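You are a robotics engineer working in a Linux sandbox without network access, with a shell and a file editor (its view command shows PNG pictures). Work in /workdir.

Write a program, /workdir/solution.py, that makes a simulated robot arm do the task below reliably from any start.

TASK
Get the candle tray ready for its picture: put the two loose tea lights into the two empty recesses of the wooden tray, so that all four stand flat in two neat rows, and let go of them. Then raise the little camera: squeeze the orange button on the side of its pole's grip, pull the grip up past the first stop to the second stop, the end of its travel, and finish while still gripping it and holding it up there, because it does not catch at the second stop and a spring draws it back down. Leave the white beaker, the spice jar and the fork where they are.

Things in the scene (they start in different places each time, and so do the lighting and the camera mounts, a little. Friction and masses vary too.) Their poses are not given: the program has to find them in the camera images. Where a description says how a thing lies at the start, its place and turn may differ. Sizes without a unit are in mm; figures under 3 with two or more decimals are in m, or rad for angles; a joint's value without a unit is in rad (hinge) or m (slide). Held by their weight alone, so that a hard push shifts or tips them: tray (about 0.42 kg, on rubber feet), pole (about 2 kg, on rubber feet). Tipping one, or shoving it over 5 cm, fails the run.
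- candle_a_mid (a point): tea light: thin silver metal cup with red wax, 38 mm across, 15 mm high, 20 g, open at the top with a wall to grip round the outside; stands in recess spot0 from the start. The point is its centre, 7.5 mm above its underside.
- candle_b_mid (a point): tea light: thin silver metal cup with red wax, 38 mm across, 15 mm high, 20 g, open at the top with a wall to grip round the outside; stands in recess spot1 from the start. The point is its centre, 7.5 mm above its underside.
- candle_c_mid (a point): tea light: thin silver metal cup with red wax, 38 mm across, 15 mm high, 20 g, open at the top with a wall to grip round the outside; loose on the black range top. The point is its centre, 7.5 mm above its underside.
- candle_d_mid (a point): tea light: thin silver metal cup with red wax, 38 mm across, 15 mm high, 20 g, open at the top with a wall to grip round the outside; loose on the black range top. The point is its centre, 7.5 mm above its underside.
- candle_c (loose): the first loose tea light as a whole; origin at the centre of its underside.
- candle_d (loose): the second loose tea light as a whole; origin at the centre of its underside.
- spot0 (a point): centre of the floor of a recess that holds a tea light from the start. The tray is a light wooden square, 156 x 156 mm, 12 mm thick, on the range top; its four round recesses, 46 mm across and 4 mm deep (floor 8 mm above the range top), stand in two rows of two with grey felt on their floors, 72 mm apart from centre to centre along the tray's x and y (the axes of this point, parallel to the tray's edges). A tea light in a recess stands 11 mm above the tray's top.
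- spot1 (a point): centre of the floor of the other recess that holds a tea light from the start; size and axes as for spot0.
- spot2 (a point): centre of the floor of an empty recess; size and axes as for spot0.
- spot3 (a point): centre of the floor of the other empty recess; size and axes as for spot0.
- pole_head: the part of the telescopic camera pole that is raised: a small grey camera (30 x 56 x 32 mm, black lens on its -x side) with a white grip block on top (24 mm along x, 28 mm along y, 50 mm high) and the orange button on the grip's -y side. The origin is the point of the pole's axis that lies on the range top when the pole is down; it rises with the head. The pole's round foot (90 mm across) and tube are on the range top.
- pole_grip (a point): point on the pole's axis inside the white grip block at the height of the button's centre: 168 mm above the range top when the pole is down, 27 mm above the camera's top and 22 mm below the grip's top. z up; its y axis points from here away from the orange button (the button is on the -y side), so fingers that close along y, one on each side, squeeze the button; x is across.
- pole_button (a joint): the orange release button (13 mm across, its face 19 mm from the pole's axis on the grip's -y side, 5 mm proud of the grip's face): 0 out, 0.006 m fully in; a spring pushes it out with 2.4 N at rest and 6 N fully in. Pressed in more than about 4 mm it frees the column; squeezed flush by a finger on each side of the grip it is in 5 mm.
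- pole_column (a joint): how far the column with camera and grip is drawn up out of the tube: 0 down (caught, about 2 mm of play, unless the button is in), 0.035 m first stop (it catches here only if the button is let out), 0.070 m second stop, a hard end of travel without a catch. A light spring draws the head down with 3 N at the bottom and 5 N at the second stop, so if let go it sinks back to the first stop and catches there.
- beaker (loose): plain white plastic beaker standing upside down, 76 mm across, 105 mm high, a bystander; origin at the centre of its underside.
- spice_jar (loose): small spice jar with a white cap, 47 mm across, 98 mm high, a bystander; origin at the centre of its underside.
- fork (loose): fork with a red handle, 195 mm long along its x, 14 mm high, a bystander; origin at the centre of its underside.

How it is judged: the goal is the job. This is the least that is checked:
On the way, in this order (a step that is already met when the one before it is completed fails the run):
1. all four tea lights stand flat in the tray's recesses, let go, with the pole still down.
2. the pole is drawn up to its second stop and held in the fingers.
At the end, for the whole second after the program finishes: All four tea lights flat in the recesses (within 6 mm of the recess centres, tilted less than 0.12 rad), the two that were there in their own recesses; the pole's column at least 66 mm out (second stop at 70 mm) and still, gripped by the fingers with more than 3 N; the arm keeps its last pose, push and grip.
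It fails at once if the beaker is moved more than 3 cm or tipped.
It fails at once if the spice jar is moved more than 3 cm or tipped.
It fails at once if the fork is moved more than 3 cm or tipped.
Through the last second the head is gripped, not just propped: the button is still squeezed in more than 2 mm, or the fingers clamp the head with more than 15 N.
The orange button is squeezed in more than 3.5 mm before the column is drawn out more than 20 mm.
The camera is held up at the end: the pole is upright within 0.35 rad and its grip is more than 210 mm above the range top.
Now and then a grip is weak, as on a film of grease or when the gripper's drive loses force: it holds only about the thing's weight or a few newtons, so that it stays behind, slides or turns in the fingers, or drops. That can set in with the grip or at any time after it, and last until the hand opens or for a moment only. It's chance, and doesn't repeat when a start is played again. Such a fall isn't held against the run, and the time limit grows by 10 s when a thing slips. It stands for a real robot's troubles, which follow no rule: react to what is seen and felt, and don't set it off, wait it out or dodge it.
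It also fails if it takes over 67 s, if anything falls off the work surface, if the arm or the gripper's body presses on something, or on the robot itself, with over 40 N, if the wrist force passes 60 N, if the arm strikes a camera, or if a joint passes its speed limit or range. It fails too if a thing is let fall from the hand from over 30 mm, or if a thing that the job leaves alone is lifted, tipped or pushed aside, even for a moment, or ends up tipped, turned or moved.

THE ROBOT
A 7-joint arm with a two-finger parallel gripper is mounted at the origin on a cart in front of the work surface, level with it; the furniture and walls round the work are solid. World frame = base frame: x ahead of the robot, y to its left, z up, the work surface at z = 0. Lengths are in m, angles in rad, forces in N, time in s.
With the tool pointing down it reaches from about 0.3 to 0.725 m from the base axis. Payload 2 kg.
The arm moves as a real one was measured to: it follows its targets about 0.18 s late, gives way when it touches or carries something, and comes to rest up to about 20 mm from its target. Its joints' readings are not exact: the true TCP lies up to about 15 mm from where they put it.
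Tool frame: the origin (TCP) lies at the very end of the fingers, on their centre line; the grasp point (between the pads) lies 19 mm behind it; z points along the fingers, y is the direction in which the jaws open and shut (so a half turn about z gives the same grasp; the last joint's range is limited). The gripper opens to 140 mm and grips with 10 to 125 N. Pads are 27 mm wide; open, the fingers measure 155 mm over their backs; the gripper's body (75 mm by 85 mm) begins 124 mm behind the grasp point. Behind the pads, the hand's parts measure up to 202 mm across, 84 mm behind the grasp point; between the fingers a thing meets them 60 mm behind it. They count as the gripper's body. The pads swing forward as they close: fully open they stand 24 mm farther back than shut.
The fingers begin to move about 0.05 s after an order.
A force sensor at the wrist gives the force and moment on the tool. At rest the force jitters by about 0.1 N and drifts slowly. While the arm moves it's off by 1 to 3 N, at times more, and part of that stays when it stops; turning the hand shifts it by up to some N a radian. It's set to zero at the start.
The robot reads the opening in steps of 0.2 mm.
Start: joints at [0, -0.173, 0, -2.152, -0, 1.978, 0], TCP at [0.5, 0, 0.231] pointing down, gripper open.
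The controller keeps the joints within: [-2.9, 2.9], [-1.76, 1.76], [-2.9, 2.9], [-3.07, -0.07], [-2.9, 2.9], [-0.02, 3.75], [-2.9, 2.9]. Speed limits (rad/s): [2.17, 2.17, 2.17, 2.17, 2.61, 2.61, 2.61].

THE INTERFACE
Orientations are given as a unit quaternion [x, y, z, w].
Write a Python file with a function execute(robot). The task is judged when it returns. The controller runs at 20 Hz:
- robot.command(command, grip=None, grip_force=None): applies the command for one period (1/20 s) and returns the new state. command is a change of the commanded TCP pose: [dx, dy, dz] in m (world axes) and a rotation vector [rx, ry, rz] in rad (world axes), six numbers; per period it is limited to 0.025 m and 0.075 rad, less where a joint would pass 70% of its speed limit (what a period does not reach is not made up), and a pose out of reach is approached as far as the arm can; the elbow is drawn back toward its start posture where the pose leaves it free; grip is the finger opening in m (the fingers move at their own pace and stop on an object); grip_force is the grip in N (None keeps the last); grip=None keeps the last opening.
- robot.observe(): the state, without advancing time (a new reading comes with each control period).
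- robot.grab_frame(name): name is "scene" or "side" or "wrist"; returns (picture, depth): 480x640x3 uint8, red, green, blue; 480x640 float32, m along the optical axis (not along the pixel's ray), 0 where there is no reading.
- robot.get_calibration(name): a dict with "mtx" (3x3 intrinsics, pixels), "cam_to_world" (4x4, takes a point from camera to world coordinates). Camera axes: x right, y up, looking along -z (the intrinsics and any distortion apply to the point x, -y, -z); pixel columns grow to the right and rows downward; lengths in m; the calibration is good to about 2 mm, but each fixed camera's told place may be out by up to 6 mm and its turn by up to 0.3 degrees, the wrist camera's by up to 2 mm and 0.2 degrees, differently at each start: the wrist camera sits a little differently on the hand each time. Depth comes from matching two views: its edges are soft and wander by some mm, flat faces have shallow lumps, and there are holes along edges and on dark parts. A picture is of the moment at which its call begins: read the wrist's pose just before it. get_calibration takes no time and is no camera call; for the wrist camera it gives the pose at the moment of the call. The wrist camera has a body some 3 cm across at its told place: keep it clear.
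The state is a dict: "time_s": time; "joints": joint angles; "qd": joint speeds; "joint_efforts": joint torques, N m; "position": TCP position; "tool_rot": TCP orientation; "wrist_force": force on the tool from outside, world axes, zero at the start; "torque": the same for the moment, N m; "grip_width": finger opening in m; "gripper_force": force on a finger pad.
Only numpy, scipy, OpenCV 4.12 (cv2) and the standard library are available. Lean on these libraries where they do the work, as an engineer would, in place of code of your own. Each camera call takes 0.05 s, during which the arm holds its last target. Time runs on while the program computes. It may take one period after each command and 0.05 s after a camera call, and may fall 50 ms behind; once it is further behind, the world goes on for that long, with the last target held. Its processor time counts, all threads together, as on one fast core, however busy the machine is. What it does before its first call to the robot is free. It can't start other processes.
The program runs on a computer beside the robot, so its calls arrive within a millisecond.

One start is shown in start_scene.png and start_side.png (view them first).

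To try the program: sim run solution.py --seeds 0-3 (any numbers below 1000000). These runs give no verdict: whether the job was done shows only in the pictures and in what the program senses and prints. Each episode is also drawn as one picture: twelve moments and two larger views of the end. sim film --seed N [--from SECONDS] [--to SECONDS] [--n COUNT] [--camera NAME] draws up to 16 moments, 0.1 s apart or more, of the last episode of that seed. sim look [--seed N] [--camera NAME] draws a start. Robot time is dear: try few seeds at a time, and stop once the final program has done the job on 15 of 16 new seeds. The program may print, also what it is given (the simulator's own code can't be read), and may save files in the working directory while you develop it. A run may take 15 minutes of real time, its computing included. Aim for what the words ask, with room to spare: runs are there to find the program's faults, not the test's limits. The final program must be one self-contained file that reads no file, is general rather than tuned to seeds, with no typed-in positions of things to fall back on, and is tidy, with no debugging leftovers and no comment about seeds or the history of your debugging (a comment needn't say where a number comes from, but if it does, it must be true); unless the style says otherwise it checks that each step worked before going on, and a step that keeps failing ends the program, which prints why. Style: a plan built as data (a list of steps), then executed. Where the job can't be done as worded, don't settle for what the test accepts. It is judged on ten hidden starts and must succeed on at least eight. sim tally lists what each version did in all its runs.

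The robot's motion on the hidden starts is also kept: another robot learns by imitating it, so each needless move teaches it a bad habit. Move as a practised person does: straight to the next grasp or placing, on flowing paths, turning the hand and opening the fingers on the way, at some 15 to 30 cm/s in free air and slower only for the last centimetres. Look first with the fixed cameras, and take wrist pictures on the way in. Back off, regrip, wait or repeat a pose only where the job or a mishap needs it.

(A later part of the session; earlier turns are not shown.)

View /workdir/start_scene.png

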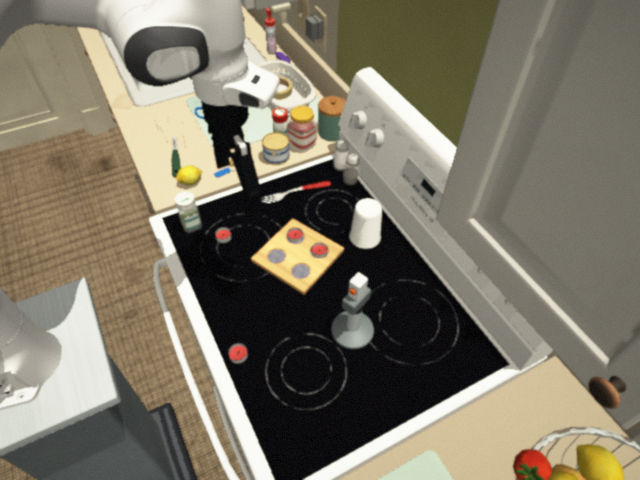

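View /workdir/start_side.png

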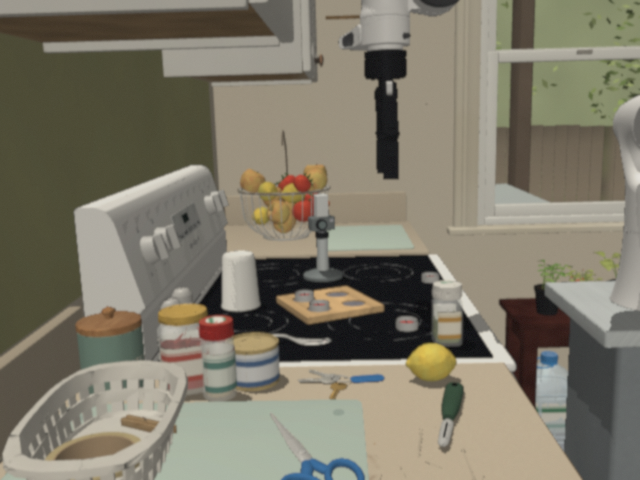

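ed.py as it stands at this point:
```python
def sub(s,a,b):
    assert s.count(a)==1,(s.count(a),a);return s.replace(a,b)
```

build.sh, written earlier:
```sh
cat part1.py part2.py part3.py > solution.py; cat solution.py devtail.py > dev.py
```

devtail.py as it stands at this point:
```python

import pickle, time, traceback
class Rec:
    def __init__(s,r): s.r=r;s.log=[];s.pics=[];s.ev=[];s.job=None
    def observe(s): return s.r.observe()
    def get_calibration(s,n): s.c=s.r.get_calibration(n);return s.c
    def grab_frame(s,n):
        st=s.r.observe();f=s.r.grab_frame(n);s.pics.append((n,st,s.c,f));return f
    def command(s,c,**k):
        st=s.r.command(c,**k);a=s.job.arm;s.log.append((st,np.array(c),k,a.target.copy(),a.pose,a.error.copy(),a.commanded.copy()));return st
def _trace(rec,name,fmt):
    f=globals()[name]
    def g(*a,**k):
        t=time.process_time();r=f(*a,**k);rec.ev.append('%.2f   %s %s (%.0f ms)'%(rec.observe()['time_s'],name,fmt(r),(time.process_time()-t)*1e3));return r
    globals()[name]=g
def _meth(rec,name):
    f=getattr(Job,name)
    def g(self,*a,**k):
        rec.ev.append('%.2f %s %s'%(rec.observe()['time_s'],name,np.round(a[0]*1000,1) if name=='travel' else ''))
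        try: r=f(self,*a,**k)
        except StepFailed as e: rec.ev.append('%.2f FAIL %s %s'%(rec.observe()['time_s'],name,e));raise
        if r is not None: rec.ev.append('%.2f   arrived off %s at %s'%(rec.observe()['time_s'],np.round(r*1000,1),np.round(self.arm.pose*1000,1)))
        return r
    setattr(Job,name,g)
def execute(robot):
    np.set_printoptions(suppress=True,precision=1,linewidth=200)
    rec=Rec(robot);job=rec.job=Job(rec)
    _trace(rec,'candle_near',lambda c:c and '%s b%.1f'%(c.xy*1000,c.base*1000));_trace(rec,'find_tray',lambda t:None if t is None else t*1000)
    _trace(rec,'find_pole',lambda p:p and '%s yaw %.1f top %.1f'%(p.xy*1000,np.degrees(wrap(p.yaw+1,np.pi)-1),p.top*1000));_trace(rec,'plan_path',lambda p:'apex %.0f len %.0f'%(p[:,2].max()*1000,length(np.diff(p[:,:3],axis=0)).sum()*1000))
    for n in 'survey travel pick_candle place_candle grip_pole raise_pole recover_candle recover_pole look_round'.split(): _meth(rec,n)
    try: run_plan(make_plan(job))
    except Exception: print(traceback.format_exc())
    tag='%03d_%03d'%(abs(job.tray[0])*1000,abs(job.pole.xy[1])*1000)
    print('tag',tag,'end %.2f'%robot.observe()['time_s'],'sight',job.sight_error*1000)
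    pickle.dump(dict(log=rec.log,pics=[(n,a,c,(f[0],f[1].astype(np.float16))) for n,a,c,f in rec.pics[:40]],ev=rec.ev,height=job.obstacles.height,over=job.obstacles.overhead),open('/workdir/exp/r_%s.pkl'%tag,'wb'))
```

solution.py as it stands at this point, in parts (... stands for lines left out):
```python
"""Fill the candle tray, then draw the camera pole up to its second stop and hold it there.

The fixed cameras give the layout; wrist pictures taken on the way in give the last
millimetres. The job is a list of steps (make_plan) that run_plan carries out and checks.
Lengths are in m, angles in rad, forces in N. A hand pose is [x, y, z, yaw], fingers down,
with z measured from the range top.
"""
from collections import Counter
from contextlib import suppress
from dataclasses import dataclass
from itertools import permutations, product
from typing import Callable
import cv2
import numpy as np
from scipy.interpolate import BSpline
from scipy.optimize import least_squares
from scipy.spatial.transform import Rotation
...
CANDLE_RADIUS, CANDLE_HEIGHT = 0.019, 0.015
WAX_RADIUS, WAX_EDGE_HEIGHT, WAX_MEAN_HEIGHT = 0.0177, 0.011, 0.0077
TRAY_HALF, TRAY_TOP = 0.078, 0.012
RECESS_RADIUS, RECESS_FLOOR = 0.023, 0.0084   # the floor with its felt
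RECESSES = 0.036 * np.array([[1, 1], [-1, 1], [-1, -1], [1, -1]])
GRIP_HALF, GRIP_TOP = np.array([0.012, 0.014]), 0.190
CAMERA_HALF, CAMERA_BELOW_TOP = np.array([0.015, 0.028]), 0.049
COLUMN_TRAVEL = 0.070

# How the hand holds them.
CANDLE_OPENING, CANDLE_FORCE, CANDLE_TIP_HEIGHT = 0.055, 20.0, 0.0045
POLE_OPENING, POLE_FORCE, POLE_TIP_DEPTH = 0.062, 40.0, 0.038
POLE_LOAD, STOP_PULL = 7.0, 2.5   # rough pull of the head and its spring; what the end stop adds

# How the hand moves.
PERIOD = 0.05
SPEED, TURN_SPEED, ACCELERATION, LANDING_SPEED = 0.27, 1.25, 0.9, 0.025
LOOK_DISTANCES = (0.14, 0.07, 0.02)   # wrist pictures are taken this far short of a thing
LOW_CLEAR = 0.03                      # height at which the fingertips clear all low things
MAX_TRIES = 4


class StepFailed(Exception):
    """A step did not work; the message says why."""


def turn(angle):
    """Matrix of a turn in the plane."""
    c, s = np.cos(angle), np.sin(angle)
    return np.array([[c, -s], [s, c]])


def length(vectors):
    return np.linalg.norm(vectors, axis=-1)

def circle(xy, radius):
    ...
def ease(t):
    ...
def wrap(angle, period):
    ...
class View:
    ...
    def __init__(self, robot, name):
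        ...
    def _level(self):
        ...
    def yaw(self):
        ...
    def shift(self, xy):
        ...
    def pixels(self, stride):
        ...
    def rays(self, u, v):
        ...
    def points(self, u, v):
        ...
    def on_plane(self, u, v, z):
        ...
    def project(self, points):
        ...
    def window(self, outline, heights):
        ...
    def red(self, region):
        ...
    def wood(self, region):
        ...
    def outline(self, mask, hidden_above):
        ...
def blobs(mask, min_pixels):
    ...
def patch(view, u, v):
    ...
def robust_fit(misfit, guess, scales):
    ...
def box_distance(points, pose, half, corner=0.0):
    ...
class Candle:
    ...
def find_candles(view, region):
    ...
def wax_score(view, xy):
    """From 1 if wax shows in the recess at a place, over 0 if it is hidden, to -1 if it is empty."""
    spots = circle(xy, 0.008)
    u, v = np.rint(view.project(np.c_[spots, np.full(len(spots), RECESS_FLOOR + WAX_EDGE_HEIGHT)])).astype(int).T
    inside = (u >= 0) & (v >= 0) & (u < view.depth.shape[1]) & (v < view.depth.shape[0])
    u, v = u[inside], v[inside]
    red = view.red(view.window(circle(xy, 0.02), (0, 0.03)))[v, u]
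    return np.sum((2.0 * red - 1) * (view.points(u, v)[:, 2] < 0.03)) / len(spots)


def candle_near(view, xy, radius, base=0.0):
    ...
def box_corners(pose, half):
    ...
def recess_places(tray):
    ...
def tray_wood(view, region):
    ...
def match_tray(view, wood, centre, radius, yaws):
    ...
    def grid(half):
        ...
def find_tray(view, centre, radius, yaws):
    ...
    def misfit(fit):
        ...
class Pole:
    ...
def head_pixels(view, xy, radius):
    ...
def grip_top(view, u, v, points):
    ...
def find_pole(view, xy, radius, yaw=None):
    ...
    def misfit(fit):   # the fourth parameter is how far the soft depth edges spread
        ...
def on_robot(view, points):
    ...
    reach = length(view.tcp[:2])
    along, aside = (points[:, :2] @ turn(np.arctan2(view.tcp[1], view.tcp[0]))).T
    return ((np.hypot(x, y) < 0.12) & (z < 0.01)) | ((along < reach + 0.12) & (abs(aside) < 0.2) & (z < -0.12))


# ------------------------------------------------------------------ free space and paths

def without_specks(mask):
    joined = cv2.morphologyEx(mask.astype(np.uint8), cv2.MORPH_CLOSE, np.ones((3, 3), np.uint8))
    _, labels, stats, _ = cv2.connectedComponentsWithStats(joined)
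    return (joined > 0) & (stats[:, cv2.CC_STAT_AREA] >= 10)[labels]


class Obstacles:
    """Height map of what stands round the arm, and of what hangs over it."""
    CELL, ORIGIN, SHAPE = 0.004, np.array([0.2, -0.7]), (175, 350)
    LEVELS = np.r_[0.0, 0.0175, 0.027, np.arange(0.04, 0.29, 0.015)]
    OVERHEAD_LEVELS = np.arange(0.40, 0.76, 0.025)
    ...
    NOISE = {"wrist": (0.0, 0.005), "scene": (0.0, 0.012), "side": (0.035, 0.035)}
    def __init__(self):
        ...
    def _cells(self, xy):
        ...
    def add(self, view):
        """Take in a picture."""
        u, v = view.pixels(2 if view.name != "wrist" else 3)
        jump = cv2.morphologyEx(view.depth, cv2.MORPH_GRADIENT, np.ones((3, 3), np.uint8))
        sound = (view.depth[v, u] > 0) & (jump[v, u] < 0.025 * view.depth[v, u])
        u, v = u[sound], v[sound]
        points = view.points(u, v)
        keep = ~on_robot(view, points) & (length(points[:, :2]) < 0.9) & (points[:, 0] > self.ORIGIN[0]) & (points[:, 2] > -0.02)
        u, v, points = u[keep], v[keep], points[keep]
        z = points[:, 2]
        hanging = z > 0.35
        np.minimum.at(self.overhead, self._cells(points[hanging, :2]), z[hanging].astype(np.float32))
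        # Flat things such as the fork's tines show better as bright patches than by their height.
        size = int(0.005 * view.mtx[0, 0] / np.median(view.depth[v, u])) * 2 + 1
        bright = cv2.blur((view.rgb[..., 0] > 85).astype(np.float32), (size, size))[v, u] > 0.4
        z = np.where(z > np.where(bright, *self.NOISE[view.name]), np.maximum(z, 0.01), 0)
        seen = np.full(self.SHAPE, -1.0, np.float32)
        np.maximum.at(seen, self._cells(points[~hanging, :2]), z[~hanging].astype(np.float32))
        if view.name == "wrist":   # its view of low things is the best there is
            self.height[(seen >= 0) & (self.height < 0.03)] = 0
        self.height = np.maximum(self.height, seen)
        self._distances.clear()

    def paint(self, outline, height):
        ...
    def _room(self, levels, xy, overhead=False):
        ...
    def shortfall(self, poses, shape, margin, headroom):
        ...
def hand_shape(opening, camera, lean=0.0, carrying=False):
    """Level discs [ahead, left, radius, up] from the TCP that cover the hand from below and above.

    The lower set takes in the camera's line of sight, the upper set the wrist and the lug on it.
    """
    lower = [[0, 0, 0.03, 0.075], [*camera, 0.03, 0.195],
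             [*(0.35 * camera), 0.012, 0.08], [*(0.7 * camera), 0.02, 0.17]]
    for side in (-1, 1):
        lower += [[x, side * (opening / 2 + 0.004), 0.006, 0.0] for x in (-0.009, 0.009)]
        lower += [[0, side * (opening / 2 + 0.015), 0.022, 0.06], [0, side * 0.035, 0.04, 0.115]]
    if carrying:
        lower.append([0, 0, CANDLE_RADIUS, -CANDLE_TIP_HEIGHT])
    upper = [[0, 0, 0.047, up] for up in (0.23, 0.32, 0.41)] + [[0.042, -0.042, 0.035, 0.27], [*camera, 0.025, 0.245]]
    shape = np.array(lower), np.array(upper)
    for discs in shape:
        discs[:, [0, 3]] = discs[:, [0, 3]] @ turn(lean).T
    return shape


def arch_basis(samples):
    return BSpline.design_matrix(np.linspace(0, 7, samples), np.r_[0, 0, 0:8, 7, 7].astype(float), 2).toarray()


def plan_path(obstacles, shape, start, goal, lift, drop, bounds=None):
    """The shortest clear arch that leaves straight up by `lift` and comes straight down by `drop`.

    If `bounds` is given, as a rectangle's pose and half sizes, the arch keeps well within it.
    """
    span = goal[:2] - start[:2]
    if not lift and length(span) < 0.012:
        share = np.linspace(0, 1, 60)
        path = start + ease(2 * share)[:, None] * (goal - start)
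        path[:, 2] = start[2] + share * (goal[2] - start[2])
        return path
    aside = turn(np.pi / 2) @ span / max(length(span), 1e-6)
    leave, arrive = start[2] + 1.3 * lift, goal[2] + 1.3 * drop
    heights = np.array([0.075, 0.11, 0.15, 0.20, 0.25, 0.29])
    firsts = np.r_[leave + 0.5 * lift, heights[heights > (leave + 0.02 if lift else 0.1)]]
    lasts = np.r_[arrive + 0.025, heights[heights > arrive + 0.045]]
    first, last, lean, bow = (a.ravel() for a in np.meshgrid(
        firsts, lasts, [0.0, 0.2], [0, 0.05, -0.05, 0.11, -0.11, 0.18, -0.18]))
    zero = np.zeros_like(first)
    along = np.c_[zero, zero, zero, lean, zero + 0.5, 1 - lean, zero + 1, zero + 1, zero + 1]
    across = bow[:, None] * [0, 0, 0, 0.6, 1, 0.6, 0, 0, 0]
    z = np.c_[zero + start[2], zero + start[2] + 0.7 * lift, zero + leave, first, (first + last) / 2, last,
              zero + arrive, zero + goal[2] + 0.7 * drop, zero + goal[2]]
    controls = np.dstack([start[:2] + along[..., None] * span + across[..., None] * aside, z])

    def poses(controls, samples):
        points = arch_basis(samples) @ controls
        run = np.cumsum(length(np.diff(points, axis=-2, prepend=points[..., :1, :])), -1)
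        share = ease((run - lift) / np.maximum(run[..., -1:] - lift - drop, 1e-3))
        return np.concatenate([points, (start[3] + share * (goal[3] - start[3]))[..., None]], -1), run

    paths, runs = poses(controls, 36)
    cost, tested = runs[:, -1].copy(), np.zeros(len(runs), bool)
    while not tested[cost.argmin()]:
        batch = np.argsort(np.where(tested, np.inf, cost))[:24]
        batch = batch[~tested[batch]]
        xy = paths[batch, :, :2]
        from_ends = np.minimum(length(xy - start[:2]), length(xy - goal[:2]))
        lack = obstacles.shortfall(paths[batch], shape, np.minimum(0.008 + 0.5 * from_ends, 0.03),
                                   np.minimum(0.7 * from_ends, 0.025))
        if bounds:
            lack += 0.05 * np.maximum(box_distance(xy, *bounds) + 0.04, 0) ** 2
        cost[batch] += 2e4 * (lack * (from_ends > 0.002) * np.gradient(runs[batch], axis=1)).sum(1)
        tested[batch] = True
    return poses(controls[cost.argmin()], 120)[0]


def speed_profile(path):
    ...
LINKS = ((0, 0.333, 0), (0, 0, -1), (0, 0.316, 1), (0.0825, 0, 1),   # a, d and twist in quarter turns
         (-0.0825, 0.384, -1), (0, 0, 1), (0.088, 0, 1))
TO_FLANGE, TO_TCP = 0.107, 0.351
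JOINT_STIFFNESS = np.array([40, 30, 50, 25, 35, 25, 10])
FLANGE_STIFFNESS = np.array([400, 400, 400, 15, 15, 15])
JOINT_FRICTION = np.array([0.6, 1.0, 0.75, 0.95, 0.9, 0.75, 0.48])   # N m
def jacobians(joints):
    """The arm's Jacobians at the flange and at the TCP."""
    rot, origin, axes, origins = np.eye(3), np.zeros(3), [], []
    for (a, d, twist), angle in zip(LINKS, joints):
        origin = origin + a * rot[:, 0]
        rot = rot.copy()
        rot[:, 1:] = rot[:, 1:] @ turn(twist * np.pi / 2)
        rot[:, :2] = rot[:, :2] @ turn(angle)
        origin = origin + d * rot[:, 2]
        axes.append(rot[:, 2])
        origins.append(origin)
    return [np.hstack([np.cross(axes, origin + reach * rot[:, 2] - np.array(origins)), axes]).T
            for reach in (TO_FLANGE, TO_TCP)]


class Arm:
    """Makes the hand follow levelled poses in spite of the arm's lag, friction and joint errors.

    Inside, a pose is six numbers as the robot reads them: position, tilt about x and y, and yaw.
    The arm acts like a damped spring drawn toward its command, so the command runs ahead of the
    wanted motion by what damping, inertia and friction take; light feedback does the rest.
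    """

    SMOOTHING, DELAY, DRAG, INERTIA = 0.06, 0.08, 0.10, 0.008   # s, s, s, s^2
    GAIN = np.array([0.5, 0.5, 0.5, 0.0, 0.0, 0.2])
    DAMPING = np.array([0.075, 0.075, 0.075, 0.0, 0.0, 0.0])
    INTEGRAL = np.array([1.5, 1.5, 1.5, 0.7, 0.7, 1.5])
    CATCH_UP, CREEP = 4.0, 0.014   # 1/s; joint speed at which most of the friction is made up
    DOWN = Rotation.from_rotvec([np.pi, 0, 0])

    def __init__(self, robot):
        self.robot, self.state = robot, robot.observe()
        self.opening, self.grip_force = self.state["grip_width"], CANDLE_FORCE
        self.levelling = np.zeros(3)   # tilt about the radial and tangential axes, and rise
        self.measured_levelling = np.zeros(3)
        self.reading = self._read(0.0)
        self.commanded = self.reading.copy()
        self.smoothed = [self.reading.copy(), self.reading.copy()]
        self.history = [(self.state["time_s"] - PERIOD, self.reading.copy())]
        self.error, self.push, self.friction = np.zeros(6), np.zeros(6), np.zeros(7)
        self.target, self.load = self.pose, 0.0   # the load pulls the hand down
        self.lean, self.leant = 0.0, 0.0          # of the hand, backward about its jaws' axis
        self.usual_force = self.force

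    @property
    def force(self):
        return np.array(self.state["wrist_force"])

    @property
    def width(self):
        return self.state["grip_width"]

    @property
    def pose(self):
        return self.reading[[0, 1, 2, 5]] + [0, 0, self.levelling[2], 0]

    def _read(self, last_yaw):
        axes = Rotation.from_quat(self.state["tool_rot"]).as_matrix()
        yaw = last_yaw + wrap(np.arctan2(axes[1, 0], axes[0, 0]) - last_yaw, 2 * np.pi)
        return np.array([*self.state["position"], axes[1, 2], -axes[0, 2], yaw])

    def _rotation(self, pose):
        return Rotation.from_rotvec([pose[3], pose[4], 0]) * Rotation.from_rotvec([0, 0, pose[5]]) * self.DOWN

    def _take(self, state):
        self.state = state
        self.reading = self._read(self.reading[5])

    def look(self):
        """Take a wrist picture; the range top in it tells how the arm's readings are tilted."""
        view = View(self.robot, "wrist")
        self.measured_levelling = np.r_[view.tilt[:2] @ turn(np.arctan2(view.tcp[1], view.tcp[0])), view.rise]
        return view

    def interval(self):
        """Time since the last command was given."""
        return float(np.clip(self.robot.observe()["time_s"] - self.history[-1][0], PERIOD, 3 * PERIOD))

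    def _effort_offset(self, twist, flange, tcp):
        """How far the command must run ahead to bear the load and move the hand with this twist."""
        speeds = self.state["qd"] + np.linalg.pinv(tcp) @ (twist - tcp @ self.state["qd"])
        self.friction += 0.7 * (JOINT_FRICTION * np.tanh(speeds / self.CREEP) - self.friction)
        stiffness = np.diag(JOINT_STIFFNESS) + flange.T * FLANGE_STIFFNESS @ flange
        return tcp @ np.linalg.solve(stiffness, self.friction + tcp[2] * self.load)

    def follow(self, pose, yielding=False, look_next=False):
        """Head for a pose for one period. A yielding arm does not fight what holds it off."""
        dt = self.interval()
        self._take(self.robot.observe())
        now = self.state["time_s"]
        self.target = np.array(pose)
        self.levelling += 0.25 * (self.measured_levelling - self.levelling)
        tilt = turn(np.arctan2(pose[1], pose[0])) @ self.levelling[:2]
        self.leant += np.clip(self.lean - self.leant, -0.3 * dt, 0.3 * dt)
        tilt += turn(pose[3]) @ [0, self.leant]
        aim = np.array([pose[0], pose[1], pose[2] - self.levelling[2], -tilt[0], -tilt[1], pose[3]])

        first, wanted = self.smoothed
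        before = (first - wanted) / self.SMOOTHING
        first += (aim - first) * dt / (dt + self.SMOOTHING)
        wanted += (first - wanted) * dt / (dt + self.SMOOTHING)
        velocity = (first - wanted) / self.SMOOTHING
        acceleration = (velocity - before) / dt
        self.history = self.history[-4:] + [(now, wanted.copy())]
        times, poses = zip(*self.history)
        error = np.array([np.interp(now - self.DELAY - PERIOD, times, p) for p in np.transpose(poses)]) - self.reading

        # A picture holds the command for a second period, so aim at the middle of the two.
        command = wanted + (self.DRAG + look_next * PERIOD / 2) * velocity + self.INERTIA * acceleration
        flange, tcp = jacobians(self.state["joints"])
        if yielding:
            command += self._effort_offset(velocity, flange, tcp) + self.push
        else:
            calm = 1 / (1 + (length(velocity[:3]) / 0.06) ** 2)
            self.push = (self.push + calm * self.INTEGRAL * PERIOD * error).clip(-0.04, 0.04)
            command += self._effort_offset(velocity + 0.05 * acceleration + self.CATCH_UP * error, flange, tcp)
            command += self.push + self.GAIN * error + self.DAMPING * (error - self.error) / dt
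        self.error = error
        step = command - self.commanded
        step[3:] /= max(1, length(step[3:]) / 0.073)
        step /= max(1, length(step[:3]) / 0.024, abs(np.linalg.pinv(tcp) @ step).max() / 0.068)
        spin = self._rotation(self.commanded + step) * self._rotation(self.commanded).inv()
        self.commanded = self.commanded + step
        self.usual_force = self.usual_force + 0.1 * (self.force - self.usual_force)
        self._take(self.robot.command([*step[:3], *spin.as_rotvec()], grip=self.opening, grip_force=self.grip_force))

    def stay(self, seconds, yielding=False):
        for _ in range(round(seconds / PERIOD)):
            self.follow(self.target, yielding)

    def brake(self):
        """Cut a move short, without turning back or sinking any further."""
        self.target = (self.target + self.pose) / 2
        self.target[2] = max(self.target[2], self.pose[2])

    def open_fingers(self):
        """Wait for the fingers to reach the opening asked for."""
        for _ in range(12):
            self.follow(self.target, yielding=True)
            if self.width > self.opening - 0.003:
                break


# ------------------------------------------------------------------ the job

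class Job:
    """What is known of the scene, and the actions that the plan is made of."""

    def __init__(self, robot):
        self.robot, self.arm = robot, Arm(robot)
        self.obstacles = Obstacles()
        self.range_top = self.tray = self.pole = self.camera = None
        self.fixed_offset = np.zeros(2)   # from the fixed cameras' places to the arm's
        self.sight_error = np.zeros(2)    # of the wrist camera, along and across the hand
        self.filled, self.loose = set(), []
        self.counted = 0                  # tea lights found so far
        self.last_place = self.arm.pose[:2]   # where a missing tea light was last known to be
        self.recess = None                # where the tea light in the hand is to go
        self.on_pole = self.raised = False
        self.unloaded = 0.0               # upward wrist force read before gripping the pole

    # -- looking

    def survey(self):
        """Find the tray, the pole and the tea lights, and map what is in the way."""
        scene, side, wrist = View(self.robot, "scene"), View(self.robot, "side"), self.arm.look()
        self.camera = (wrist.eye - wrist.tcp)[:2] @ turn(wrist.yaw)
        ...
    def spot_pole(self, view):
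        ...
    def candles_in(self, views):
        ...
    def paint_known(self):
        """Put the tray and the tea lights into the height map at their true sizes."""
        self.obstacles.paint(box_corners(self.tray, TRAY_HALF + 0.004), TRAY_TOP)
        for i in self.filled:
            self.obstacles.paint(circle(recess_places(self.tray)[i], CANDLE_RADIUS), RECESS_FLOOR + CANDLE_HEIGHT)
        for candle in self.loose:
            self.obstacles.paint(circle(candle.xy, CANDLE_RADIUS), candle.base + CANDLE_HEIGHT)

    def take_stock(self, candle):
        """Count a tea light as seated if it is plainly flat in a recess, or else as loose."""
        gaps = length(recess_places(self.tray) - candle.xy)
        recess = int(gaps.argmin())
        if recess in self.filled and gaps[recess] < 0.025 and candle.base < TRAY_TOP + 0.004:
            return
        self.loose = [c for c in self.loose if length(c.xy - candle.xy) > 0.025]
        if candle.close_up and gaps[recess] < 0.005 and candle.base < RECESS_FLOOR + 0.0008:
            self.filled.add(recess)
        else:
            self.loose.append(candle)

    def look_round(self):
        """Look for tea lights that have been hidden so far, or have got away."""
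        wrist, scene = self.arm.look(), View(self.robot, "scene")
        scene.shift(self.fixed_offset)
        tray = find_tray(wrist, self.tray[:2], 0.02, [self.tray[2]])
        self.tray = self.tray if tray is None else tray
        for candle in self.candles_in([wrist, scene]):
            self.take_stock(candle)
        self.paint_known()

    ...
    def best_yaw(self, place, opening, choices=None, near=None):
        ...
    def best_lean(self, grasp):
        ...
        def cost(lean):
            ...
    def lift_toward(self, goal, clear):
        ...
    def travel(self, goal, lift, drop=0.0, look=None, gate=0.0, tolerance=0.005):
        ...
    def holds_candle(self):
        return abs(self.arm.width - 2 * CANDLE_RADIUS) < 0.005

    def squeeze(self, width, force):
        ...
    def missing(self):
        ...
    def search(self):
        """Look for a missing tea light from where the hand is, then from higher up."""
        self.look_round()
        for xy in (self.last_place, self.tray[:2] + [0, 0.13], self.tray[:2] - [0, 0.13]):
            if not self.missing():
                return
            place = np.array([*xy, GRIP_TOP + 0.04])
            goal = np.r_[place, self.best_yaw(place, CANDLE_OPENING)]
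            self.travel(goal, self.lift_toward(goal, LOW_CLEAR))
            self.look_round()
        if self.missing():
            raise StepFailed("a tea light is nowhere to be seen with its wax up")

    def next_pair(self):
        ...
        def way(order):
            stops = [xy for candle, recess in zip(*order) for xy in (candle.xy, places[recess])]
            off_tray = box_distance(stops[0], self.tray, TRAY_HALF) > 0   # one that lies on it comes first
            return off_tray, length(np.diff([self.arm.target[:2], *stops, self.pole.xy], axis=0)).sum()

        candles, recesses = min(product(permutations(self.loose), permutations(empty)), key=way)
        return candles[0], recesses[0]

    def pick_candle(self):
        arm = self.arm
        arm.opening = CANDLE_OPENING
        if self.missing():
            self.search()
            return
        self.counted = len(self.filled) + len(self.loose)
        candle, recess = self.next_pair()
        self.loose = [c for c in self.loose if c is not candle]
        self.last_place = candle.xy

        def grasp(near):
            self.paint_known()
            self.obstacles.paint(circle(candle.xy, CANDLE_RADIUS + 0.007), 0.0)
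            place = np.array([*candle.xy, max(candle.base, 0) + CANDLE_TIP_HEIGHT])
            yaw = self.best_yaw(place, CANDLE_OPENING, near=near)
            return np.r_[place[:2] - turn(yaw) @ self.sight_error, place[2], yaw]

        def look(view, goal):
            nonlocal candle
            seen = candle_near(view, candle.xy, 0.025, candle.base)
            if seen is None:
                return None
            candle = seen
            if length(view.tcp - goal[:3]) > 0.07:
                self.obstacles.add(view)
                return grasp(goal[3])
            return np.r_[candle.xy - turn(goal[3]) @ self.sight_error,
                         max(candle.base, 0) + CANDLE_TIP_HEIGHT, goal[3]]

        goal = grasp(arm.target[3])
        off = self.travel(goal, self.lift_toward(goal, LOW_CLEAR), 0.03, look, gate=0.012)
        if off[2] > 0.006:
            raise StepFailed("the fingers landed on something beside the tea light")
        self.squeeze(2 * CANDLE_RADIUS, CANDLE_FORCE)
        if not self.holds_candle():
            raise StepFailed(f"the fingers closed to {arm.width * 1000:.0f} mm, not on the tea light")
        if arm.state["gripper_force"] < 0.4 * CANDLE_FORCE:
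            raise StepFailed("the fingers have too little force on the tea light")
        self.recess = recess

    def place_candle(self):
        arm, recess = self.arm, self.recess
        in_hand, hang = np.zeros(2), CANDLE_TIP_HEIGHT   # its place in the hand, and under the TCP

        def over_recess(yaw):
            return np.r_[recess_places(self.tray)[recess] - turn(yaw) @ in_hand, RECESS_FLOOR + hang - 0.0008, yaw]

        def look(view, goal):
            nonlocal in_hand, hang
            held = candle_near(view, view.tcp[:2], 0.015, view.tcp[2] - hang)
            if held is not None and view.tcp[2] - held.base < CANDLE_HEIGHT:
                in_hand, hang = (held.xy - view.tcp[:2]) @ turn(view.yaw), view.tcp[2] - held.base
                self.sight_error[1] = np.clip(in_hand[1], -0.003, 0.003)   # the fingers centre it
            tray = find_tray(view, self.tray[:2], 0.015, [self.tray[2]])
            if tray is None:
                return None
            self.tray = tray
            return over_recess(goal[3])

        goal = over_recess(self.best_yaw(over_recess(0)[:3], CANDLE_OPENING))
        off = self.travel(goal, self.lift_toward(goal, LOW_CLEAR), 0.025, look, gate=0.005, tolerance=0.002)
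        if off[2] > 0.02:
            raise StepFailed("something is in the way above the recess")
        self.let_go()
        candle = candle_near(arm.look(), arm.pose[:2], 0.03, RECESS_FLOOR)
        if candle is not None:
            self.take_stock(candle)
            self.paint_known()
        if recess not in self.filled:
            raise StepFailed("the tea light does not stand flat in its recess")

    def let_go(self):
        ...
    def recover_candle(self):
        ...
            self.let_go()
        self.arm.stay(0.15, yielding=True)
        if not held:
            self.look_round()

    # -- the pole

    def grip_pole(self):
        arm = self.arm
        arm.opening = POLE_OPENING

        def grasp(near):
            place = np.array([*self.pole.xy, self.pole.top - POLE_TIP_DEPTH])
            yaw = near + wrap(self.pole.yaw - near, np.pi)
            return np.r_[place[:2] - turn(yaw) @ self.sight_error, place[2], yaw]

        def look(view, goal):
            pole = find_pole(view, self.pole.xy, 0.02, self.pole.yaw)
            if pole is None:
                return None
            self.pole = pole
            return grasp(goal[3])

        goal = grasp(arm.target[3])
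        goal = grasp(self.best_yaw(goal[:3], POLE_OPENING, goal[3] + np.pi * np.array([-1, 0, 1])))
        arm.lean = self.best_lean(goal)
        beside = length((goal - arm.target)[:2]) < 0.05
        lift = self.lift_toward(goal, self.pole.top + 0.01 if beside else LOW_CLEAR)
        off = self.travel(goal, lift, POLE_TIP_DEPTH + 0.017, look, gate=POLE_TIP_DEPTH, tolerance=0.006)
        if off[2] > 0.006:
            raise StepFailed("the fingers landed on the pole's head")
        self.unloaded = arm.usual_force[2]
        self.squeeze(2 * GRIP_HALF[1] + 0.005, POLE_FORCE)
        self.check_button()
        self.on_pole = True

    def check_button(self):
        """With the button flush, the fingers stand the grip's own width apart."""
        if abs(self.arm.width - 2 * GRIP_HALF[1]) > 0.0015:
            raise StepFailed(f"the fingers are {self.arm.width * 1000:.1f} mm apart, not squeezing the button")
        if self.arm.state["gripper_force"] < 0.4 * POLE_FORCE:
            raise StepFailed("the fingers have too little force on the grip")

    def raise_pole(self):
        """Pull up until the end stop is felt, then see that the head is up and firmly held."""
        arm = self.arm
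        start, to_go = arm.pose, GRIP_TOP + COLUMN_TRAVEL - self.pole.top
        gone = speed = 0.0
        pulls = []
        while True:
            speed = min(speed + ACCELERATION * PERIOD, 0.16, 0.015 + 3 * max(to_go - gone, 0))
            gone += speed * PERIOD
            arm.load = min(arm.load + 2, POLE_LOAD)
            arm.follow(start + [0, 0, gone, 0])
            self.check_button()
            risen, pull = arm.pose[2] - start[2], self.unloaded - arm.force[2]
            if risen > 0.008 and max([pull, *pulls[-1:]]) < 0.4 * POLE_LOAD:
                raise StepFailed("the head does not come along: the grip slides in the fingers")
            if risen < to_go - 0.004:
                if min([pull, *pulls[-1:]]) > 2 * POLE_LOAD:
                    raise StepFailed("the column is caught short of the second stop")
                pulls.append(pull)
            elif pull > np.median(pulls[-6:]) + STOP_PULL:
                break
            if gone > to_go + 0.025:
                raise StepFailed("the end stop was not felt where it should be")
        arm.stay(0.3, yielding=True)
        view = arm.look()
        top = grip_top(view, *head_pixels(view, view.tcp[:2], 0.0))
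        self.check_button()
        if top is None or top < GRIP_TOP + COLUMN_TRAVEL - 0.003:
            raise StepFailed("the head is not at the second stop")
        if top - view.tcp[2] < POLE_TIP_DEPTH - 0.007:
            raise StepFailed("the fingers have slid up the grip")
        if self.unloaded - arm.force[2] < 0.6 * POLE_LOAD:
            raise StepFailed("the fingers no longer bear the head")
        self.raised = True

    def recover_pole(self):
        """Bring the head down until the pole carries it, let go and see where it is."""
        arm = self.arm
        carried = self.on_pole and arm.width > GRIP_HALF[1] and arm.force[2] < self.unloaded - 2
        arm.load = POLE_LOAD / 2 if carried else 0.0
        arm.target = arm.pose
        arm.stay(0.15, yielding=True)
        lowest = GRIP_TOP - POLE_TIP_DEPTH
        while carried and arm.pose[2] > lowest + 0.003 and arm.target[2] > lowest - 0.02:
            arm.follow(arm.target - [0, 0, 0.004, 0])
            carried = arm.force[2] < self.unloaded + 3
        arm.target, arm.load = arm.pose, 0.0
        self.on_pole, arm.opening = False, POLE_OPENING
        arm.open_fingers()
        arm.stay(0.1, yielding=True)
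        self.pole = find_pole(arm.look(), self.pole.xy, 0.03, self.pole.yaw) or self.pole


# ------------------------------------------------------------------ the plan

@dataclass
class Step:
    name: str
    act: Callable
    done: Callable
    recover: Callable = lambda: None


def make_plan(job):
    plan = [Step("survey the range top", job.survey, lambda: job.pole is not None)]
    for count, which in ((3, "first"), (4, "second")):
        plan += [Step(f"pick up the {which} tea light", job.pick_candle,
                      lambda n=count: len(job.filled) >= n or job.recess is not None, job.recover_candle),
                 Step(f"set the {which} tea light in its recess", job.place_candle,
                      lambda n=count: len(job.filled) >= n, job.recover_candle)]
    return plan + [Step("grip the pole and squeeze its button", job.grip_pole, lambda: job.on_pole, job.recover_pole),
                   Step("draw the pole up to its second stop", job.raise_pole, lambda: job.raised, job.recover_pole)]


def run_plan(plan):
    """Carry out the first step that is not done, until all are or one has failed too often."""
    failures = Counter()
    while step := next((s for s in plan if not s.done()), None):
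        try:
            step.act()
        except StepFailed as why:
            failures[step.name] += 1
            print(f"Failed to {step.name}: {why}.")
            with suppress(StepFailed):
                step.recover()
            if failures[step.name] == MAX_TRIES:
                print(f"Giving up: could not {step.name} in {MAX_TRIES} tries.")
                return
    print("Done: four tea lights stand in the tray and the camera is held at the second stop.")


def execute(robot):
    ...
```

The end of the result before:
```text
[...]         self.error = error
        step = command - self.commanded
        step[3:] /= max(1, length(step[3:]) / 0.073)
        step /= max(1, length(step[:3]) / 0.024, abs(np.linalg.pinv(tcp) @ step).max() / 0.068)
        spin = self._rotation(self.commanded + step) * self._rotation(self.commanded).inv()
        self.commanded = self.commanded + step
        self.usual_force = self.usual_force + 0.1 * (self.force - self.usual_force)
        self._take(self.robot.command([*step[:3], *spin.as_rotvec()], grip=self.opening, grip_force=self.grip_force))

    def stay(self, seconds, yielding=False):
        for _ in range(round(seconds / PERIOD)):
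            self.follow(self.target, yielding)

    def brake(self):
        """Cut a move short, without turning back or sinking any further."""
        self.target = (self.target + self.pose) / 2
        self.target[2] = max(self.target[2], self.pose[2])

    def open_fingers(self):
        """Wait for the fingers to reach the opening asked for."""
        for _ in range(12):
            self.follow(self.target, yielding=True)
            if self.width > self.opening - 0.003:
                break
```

```bash
cd /workdir; python3 - <<'E'
from ed import sub
s=open('part1.py').read()
a=s.index("# How the hand holds them.");b=s.index("class StepFailed")
s=s[:a]+'''# How the hand holds them. The fingers give a little, so they read less than a thing's width.
CANDLE_OPENING, CANDLE_FORCE, CANDLE_READINGS = 0.055, 20.0, (0.030, 0.042)
POLE_OPENING, POLE_FORCE, POLE_READINGS = 0.062, 40.0, (0.0245, 0.0285)
CANDLE_TIP_HEIGHT = 0.0045   # of the fingertips over a tea light's underside
POLE_TIP_DEPTH = 0.038       # of the fingertips under the grip's top
POLE_LOAD = 7.0              # rough pull of the head and its spring
STOP_PULL = 2.5              # the added pull by which the end stop is known

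# How the hand moves.
PERIOD = 0.05
SPEED, TURN_SPEED, ACCELERATION, LANDING_SPEED = 0.27, 1.25, 0.9, 0.02
LOOK_DISTANCES = (0.14, 0.07, 0.02)   # wrist pictures are taken this far short of a thing
LOOK_RADIUS = 0.03                    # how far from its expected place a thing is sought
LOW_CLEAR = 0.03                      # height at which the fingertips clear all low things
MAX_TRIES = 4


'''+s[b:]
s=sub(s,'''    """A step did not work; the message says why."""
''','''    """A step did not work; the message says why."""


class NoUseRetrying(StepFailed):
    """A failure that another try cannot mend."""
''')
s=sub(s,'''"""From 1 if wax shows in the recess at a place, over 0 if it is hidden, to -1 if it is empty."""''','''"""1 if wax shows in the recess at a place, -1 if it is seen to be empty, 0 if it is hidden."""''')
s=sub(s,"millimetres. The job is a list of steps (make_plan) that run_plan carries out and checks.","millimetres. The job is a list of steps (make_plan) that run_plan carries out, retrying mishaps.")
open('part1.py','w').write(s)

s=open('part2.py').read()
s=sub(s,'''        keep = ~on_robot(view, points) & (length(points[:, :2]) < 0.9) & (points[:, 0] > self.ORIGIN[0]) & (points[:, 2] > -0.02)
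''','''        in_reach = (length(points[:, :2]) < 0.9) & (points[:, 0] > self.ORIGIN[0]) & (points[:, 2] > -0.02)
        keep = in_reach & ~on_robot(view, points)
''')
s=sub(s,"first, last, lean, bow","first, last, slant, bow")
s=sub(s,"zero, lean, zero + 0.5, 1 - lean,","zero, slant, zero + 0.5, 1 - slant,")
s=sub(s,"    aside = turn(np.pi / 2) @ span","\n    # Candidate splines differ in their height at either end, their slant and their sideways bow.\n    aside = turn(np.pi / 2) @ span")
s=sub(s,"    paths, runs = poses(controls, 36)\n","    # Test the shortest first, until the cheapest of all is one that has been tested.\n    paths, runs = poses(controls, 36)\n")
s=sub(s,'''def arch_basis(samples):
''','''def arch_basis(samples):
    """Weights of the nine control points of a quadratic spline, at even steps along it."""
''')
s=sub(s,'''def without_specks(mask):
''','''def without_specks(mask):
    """A mask with its gaps closed and its tiny patches dropped."""
''')
s=sub(s,'''    upper = [[0, 0, 0.047, up] for up in (0.23, 0.32, 0.41)] + [[0.042, -0.042, 0.035, 0.27], [*camera, 0.025, 0.245]]
''','''    upper = [[0, 0, 0.047, up] for up in (0.23, 0.32, 0.41)]
    upper += [[0.042, -0.042, 0.035, 0.27], [*camera, 0.025, 0.245]]
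''')
s=sub(s,'''        self.target, self.load = self.pose, 0.0   # the load pulls the hand down
        self.lean, self.leant = 0.0, 0.0          # of the hand, backward about its jaws' axis
        self.usual_force = self.force
''','''        self.target = self.pose
        self.load = 0.0                # weight that the hand is to bear
        self.lean = self.leant = 0.0   # backward about the jaws' axis: wanted, and reached so far
        self.usual_force = self.force  # running mean, against which a touch is felt
''')
s=sub(s,'''        error = np.array([np.interp(now - self.DELAY - PERIOD, times, p) for p in np.transpose(poses)]) - self.reading
''','''        expected = [np.interp(now - self.DELAY - PERIOD, times, column) for column in np.transpose(poses)]
        error = expected - self.reading
''')
a=s.index("        step = command - self.commanded");b=s.index("    def stay(")
s=s[:a]+'''        self._send(command, tcp)

    def _send(self, command, jacobian):
        """Step toward a command, within what the controller allows in one period."""
        step = command - self.commanded
        step[3:] /= max(1, length(step[3:]) / 0.073)
        step /= max(1, length(step[:3]) / 0.024, abs(np.linalg.pinv(jacobian) @ step).max() / 0.068)
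        spin = self._rotation(self.commanded + step) * self._rotation(self.commanded).inv()
        self.commanded = self.commanded + step
        self.usual_force = self.usual_force + 0.1 * (self.force - self.usual_force)
        self._take(self.robot.command([*step[:3], *spin.as_rotvec()], self.opening, self.grip_force))

'''+s[b:]
s=s.replace("self.robot.command([*step[:3], *spin.as_rotvec()], self.opening, self.grip_force))","self.robot.command([*step[:3], *spin.as_rotvec()],\n                                      grip=self.opening, grip_force=self.grip_force))")
open('part2.py','w').write(s)

s=open('part3.py').read()
a=s.index("        self.range_top = self.tray");b=s.index("    # -- looking")
s=s[:a]+'''        self.range_top = None                 # its rectangle: pose and half sizes
        self.tray = self.pole = None
        self.camera = None                    # the wrist camera's place, ahead and left of the TCP
        self.sight_error = np.zeros(2)        # how far ahead and left of the truth it sees things
        self.fixed_offset = np.zeros(2)       # from the fixed cameras' places to the arm's
        self.filled, self.loose = set(), []   # recesses with a tea light; the other tea lights
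        self.counted = 0                      # tea lights found so far
        self.last_place = self.arm.pose[:2]   # where a missing tea light was last known to be
        self.recess = None                    # where the tea light in the hand is to go
        self.unloaded = 0.0                   # upward wrist force read before gripping the pole
        self.on_pole = self.raised = False

'''+s[b:]
s=sub(s,'''    def take_stock(self, candle):
        """Count a tea light as seated if it is plainly flat in a recess, or else as loose."""
        gaps = length(recess_places(self.tray) - candle.xy)
        recess = int(gaps.argmin())
        if recess in self.filled and gaps[recess] < 0.025 and candle.base < TRAY_TOP + 0.004:
            return
''','''    def already_seated(self, candle):
        places = recess_places(self.tray)
        return candle.base < TRAY_TOP + 0.004 and any(length(places[i] - candle.xy) < 0.025 for i in self.filled)

    def take_stock(self, candle):
        """Count a tea light as seated if it is plainly flat in a recess, or else as loose."""
        if self.already_seated(candle):
            return
        gaps = length(recess_places(self.tray) - candle.xy)
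        recess = int(gaps.argmin())
''')
s=sub(s,"find_tray(wrist, self.tray[:2], 0.02, [self.tray[2]])","find_tray(wrist, self.tray[:2], LOOK_RADIUS, [self.tray[2]])")
s=sub(s,"find_tray(view, self.tray[:2], 0.015, [self.tray[2]])","find_tray(view, self.tray[:2], LOOK_RADIUS, [self.tray[2]])")
s=sub(s,"candle_near(view, candle.xy, 0.025, candle.base)\n            if seen is None:","candle_near(view, candle.xy, LOOK_RADIUS, candle.base)\n            if seen is None or self.already_seated(seen):")
s=sub(s,"candle_near(arm.look(), arm.pose[:2], 0.03, RECESS_FLOOR)","candle_near(arm.look(), arm.pose[:2], LOOK_RADIUS, RECESS_FLOOR)")
s=sub(s,"find_pole(view, self.pole.xy, 0.02, self.pole.yaw)","find_pole(view, self.pole.xy, LOOK_RADIUS, self.pole.yaw)")
s=sub(s,"self.pole.xy, 0.03, self.pole.yaw)","self.pole.xy, LOOK_RADIUS, self.pole.yaw)")
s=sub(s,"return abs(self.arm.width - 2 * CANDLE_RADIUS) < 0.005","return CANDLE_READINGS[0] < self.arm.width < CANDLE_READINGS[1]")
s=sub(s,"if abs(self.arm.width - 2 * GRIP_HALF[1]) > 0.0015:","if not POLE_READINGS[0] < self.arm.width < POLE_READINGS[1]:")
s=sub(s,"stand the grip's own width apart","stand no more than the grip's own width apart")
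s=sub(s,'raise StepFailed("a tea light is nowhere','raise NoUseRetrying("a tea light is nowhere')
s=sub(s,"> 2 * POLE_LOAD:","> POLE_LOAD + 8:")
s=sub(s,'''    def pick_candle(self):
''','''    def pick_candle(self):
        """Grip the next loose tea light round its wall, after a search if one is missing."""
''')
a=s.index("        def grasp(near):\n            self.paint_known()");b=s.index("        off = self.travel(goal, self.lift_toward(goal, LOW_CLEAR), 0.03")
s=s[:a]+'''        def grasp(yaw):
            return np.r_[candle.xy - turn(yaw) @ self.sight_error, max(candle.base, 0) + CANDLE_TIP_HEIGHT, yaw]

        def clear_grasp(yaw):
            self.paint_known()
            self.obstacles.paint(circle(candle.xy, CANDLE_RADIUS + 0.007), 0.0)
            return grasp(self.best_yaw(grasp(yaw)[:3], CANDLE_OPENING, near=yaw))

        def look(view, goal):
            nonlocal candle
            seen = candle_near(view, candle.xy, LOOK_RADIUS, candle.base)
            if seen is None or self.already_seated(seen):
                return None
            candle = seen
            if length(view.tcp - goal[:3]) < 0.07:   # too late to choose another yaw
                return grasp(goal[3])
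            self.obstacles.add(view)
            return clear_grasp(goal[3])

        goal = clear_grasp(arm.target[3])
'''+s[b:]
s=sub(s,'''    def place_candle(self):
''','''    def place_candle(self):
        """Set the tea light down in its recess, let go and see that it stands flat."""
''')
s=sub(s,'''            return np.r_[recess_places(self.tray)[recess] - turn(yaw) @ in_hand, RECESS_FLOOR + hang - 0.0008, yaw]
''','''            xy = recess_places(self.tray)[recess] - turn(yaw) @ in_hand
            return np.r_[xy, RECESS_FLOOR + hang - 0.0005, yaw]
''')
s=sub(s,'''    def grip_pole(self):
''','''    def grip_pole(self):
        """Come down astride the grip block and squeeze it, one finger on the button."""
''')
s=sub(s,'''        if self.missing():
            self.search()
            return
        self.counted''','''        if self.missing():
            self.search()
            return
        self.counted''')
s=sub(s,'''class Step:
    name: str
''','''class Step:
    """An action, the test of whether it is (still) done, and what to do after it fails."""

    name: str
''')
s=sub(s,'''    return plan + [Step("grip the pole and squeeze its button", job.grip_pole, lambda: job.on_pole, job.recover_pole),
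                   Step("draw the pole up to its second stop", job.raise_pole, lambda: job.raised, job.recover_pole)]
''','''    plan += [Step("grip the pole by its button", job.grip_pole, lambda: job.on_pole, job.recover_pole),
             Step("draw the pole up to its second stop", job.raise_pole, lambda: job.raised, job.recover_pole)]
    return plan
''')
s=sub(s,'''            if failures[step.name] == MAX_TRIES:
                print(f"Giving up: could not {step.name} in {MAX_TRIES} tries.")
''','''            if failures[step.name] == MAX_TRIES or isinstance(why, NoUseRetrying):
                print(f"Giving up after {failures[step.name]} failed tries to {step.name}.")
''')
open('part3.py','w').write(s)

s=open('devtail.py').read()
s=sub(s,"    tag='%03d","""    for i in range(20): st=robot.command(np.zeros(6))
    v=View(robot,'wrist');top=grip_top(v,*head_pixels(v,v.tcp[:2],0.))
    print('after 1 s: top',top and round(top*1000,1),'dz %.2f'%((st['position'][2]-job.arm.state['position'][2])*1000),'F',st['wrist_force'],'w %.1f f %.1f'%(st['grip_width']*1000,st['gripper_force']),'lean',job.arm.lean)
    tag='%03d""")
s=sub(s,"    rec=Rec(robot);job=rec.job=Job(rec)\n","    rec=Rec(robot);job=rec.job=Job(rec)\n")
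open('devtail.py','w').write(s)
E
sh build.sh; awk 'length>120{print FILENAME":"FNR}' solution.py; OMP_NUM_THREADS=1 python3 ts.py | cut -c1-130; rm exp/r_*; sim run dev.py --seeds 30-35 | grep -v drawn
```

```text
0 0.33s 0.11s (2, [2, 3])  |yaw -0.0 apex 230 |yaw -0.0 apex 66 |yaw -0.0 apex 72 |yaw -0.7 apex 74 |yaw -1.1 apex 234 lean 0.0 te
1 0.28s 0.09s (2, [0, 3])  |yaw 0.3 apex 230 |yaw 0.3 apex 74 |yaw 0.3 apex 103 |yaw 0.3 apex 66 |yaw 1.8 apex 233 lean 0.0 test [
2 0.39s 0.12s (2, [0, 3])  |yaw -0.0 apex 230 |yaw -0.0 apex 66 |yaw -0.0 apex 72 |yaw -0.0 apex 66 |yaw -1.0 apex 234 lean 0.0 te
3 0.32s 0.10s (2, [2, 3])  |yaw 0.0 apex 230 |yaw 0.0 apex 66 |yaw -1.0 apex 72 |yaw -1.0 apex 74 |yaw -1.1 apex 234 lean 0.0 test
4 0.32s 0.10s (2, [2, 3])  |yaw -0.6 apex 230 |yaw -0.6 apex 74 |yaw -0.6 apex 72 |yaw -0.7 apex 74 |yaw -1.0 apex 232 lean 0.0 te
5 0.34s 0.10s (2, [2, 3])  |yaw 0.0 apex 230 |yaw -0.2 apex 66 |yaw -0.2 apex 72 |yaw -0.2 apex 66 |yaw -1.0 apex 232 lean 0.0 tes
6 0.36s 0.09s (2, [2, 3])  |yaw -0.0 apex 230 |yaw -0.0 apex 66 |yaw -0.0 apex 72 |yaw -0.2 apex 66 |yaw -0.9 apex 232 lean 0.0 te
7 0.32s 0.11s (2, [0, 3])  |yaw -0.0 apex 230 |yaw -0.0 apex 66 |yaw -0.0 apex 103 |yaw -0.0 apex 110 |yaw -1.1 apex 234 lean 0.0 
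8 0.29s 0.08s (2, [0, 3])  |yaw -0.5 apex 230 |yaw -0.5 apex 74 |yaw -0.5 apex 72 |yaw -0.5 apex 74 |yaw -0.9 apex 232 lean 0.0 te
9 0.26s 0.12s (2, [0, 3])  |yaw 0.0 apex 230 |yaw 0.0 apex 74 |yaw 0.0 apex 72 |yaw -0.2 apex 74 |yaw -0.4 apex 236 lean 0.0 test 
10 0.38s 0.12s (2, [2, 3])  |yaw 0.0 apex 230 |yaw 0.0 apex 66 |yaw 0.0 apex 72 |yaw 0.1 apex 66 |yaw -1.3 apex 232 lean 0.0 test 
11 0.39s 0.11s (2, [0, 3])  |yaw 0.0 apex 230 |yaw 0.0 apex 66 |yaw 0.0 apex 72 |yaw 0.0 apex 74 |yaw -1.3 apex 232 lean 0.0 test 
12 0.35s 0.11s (2, [2, 3])  |yaw -0.0 apex 230 |yaw -0.0 apex 66 |yaw -0.0 apex 72 |yaw 0.1 apex 66 |yaw -1.1 apex 232 lean 0.0 te
13 0.37s 0.12s (2, [0, 3])  |yaw 0.0 apex 230 |yaw 0.0 apex 66 |yaw 0.0 apex 72 |yaw 0.0 apex 74 |yaw -0.4 apex 232 lean 0.0 test 
seed 30: ran (17.31 s, 0.26 s of it while the program computed)
  peaks (forces smoothed over 0.04 s; joint_speed as a share of its limit): {'wrist_N': 12.02, 'joint_speed': 0.46}
  printed:
    Done: four tea lights stand in the tray and the camera is held at the second stop.
    after 1 s: top 260.6 dz -0.06 F [  2.   -1.1 -10.5] w 26.7 f 40.5 lean 0.0
    tag 610_289 end 15.93 sight [0. 0.]
seed 31: ran (16.77 s, 0.27 s of it while the program computed)
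  peaks (forces smoothed over 0.04 s; joint_speed as a share of its limit): {'wrist_N': 12.34, 'joint_speed': 0.32}
  printed:
    Done: four tea lights stand in the tray and the camera is held at the second stop.
    after 1 s: top 260.6 dz -0.09 F [  1.1  -2.5 -10.6] w 26.7 f 40.5 lean 0.1
    tag 640_347 end 15.40 sight [0. 2.]
seed 32: ran (16.47 s, 0.17 s of it while the program computed)
  peaks (forces smoothed over 0.04 s; joint_speed as a share of its limit): {'wrist_N': 12.83, 'joint_speed': 0.45}
  printed:
    Done: four tea lights stand in the tray and the camera is held at the second stop.
    after 1 s: top 261.0 dz -0.05 F [  2.5  -0.6 -11.3] w 26.7 f 40.7 lean 0.0
    tag 511_373 end 15.12 sight [ 0. -0.]
seed 33: ran (16.72 s, 0.27 s of it while the program computed)
  peaks (forces smoothed over 0.04 s; joint_speed as a share of its limit): {'wrist_N': 13.56, 'joint_speed': 0.46}
  printed:
    Done: four tea lights stand in the tray and the camera is held at the second stop.
    after 1 s: top 261.0 dz -0.04 F [  2.   -2.4 -12.7] w 26.9 f 40.5 lean -0.1
    tag 615_242 end 15.37 sight [0.  0.4]
seed 34: ran (16.71 s, 0.26 s of it while the program computed)
  peaks (forces smoothed over 0.04 s; joint_speed as a share of its limit): {'wrist_N': 12.48, 'joint_speed': 0.39}
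  printed:
    Done: four tea lights stand in the tray and the camera is held at the second stop.
    after 1 s: top 259.8 dz -0.06 F [  0.8  -0.4 -10.9] w 26.7 f 40.7 lean 0.0
    tag 572_252 end 15.34 sight [ 0.  -0.5]
seed 35: ran (16.27 s, 0.17 s of it while the program computed)
  peaks (forces smoothed over 0.04 s; joint_speed as a share of its limit): {'wrist_N': 11.25, 'joint_speed': 0.51}
  printed:
    Failed to survey the range top: the tray is not to be seen.
    Done: four tea lights stand in the tray and the camera is held at the second stop.
    after 1 s: top 260.4 dz -0.09 F [ -0.1  -0.2 -10.1] w 26.9 f 40.5 lean 0.0
    tag 508_237 end 14.97 sight [0.  0.6]
6 run
```

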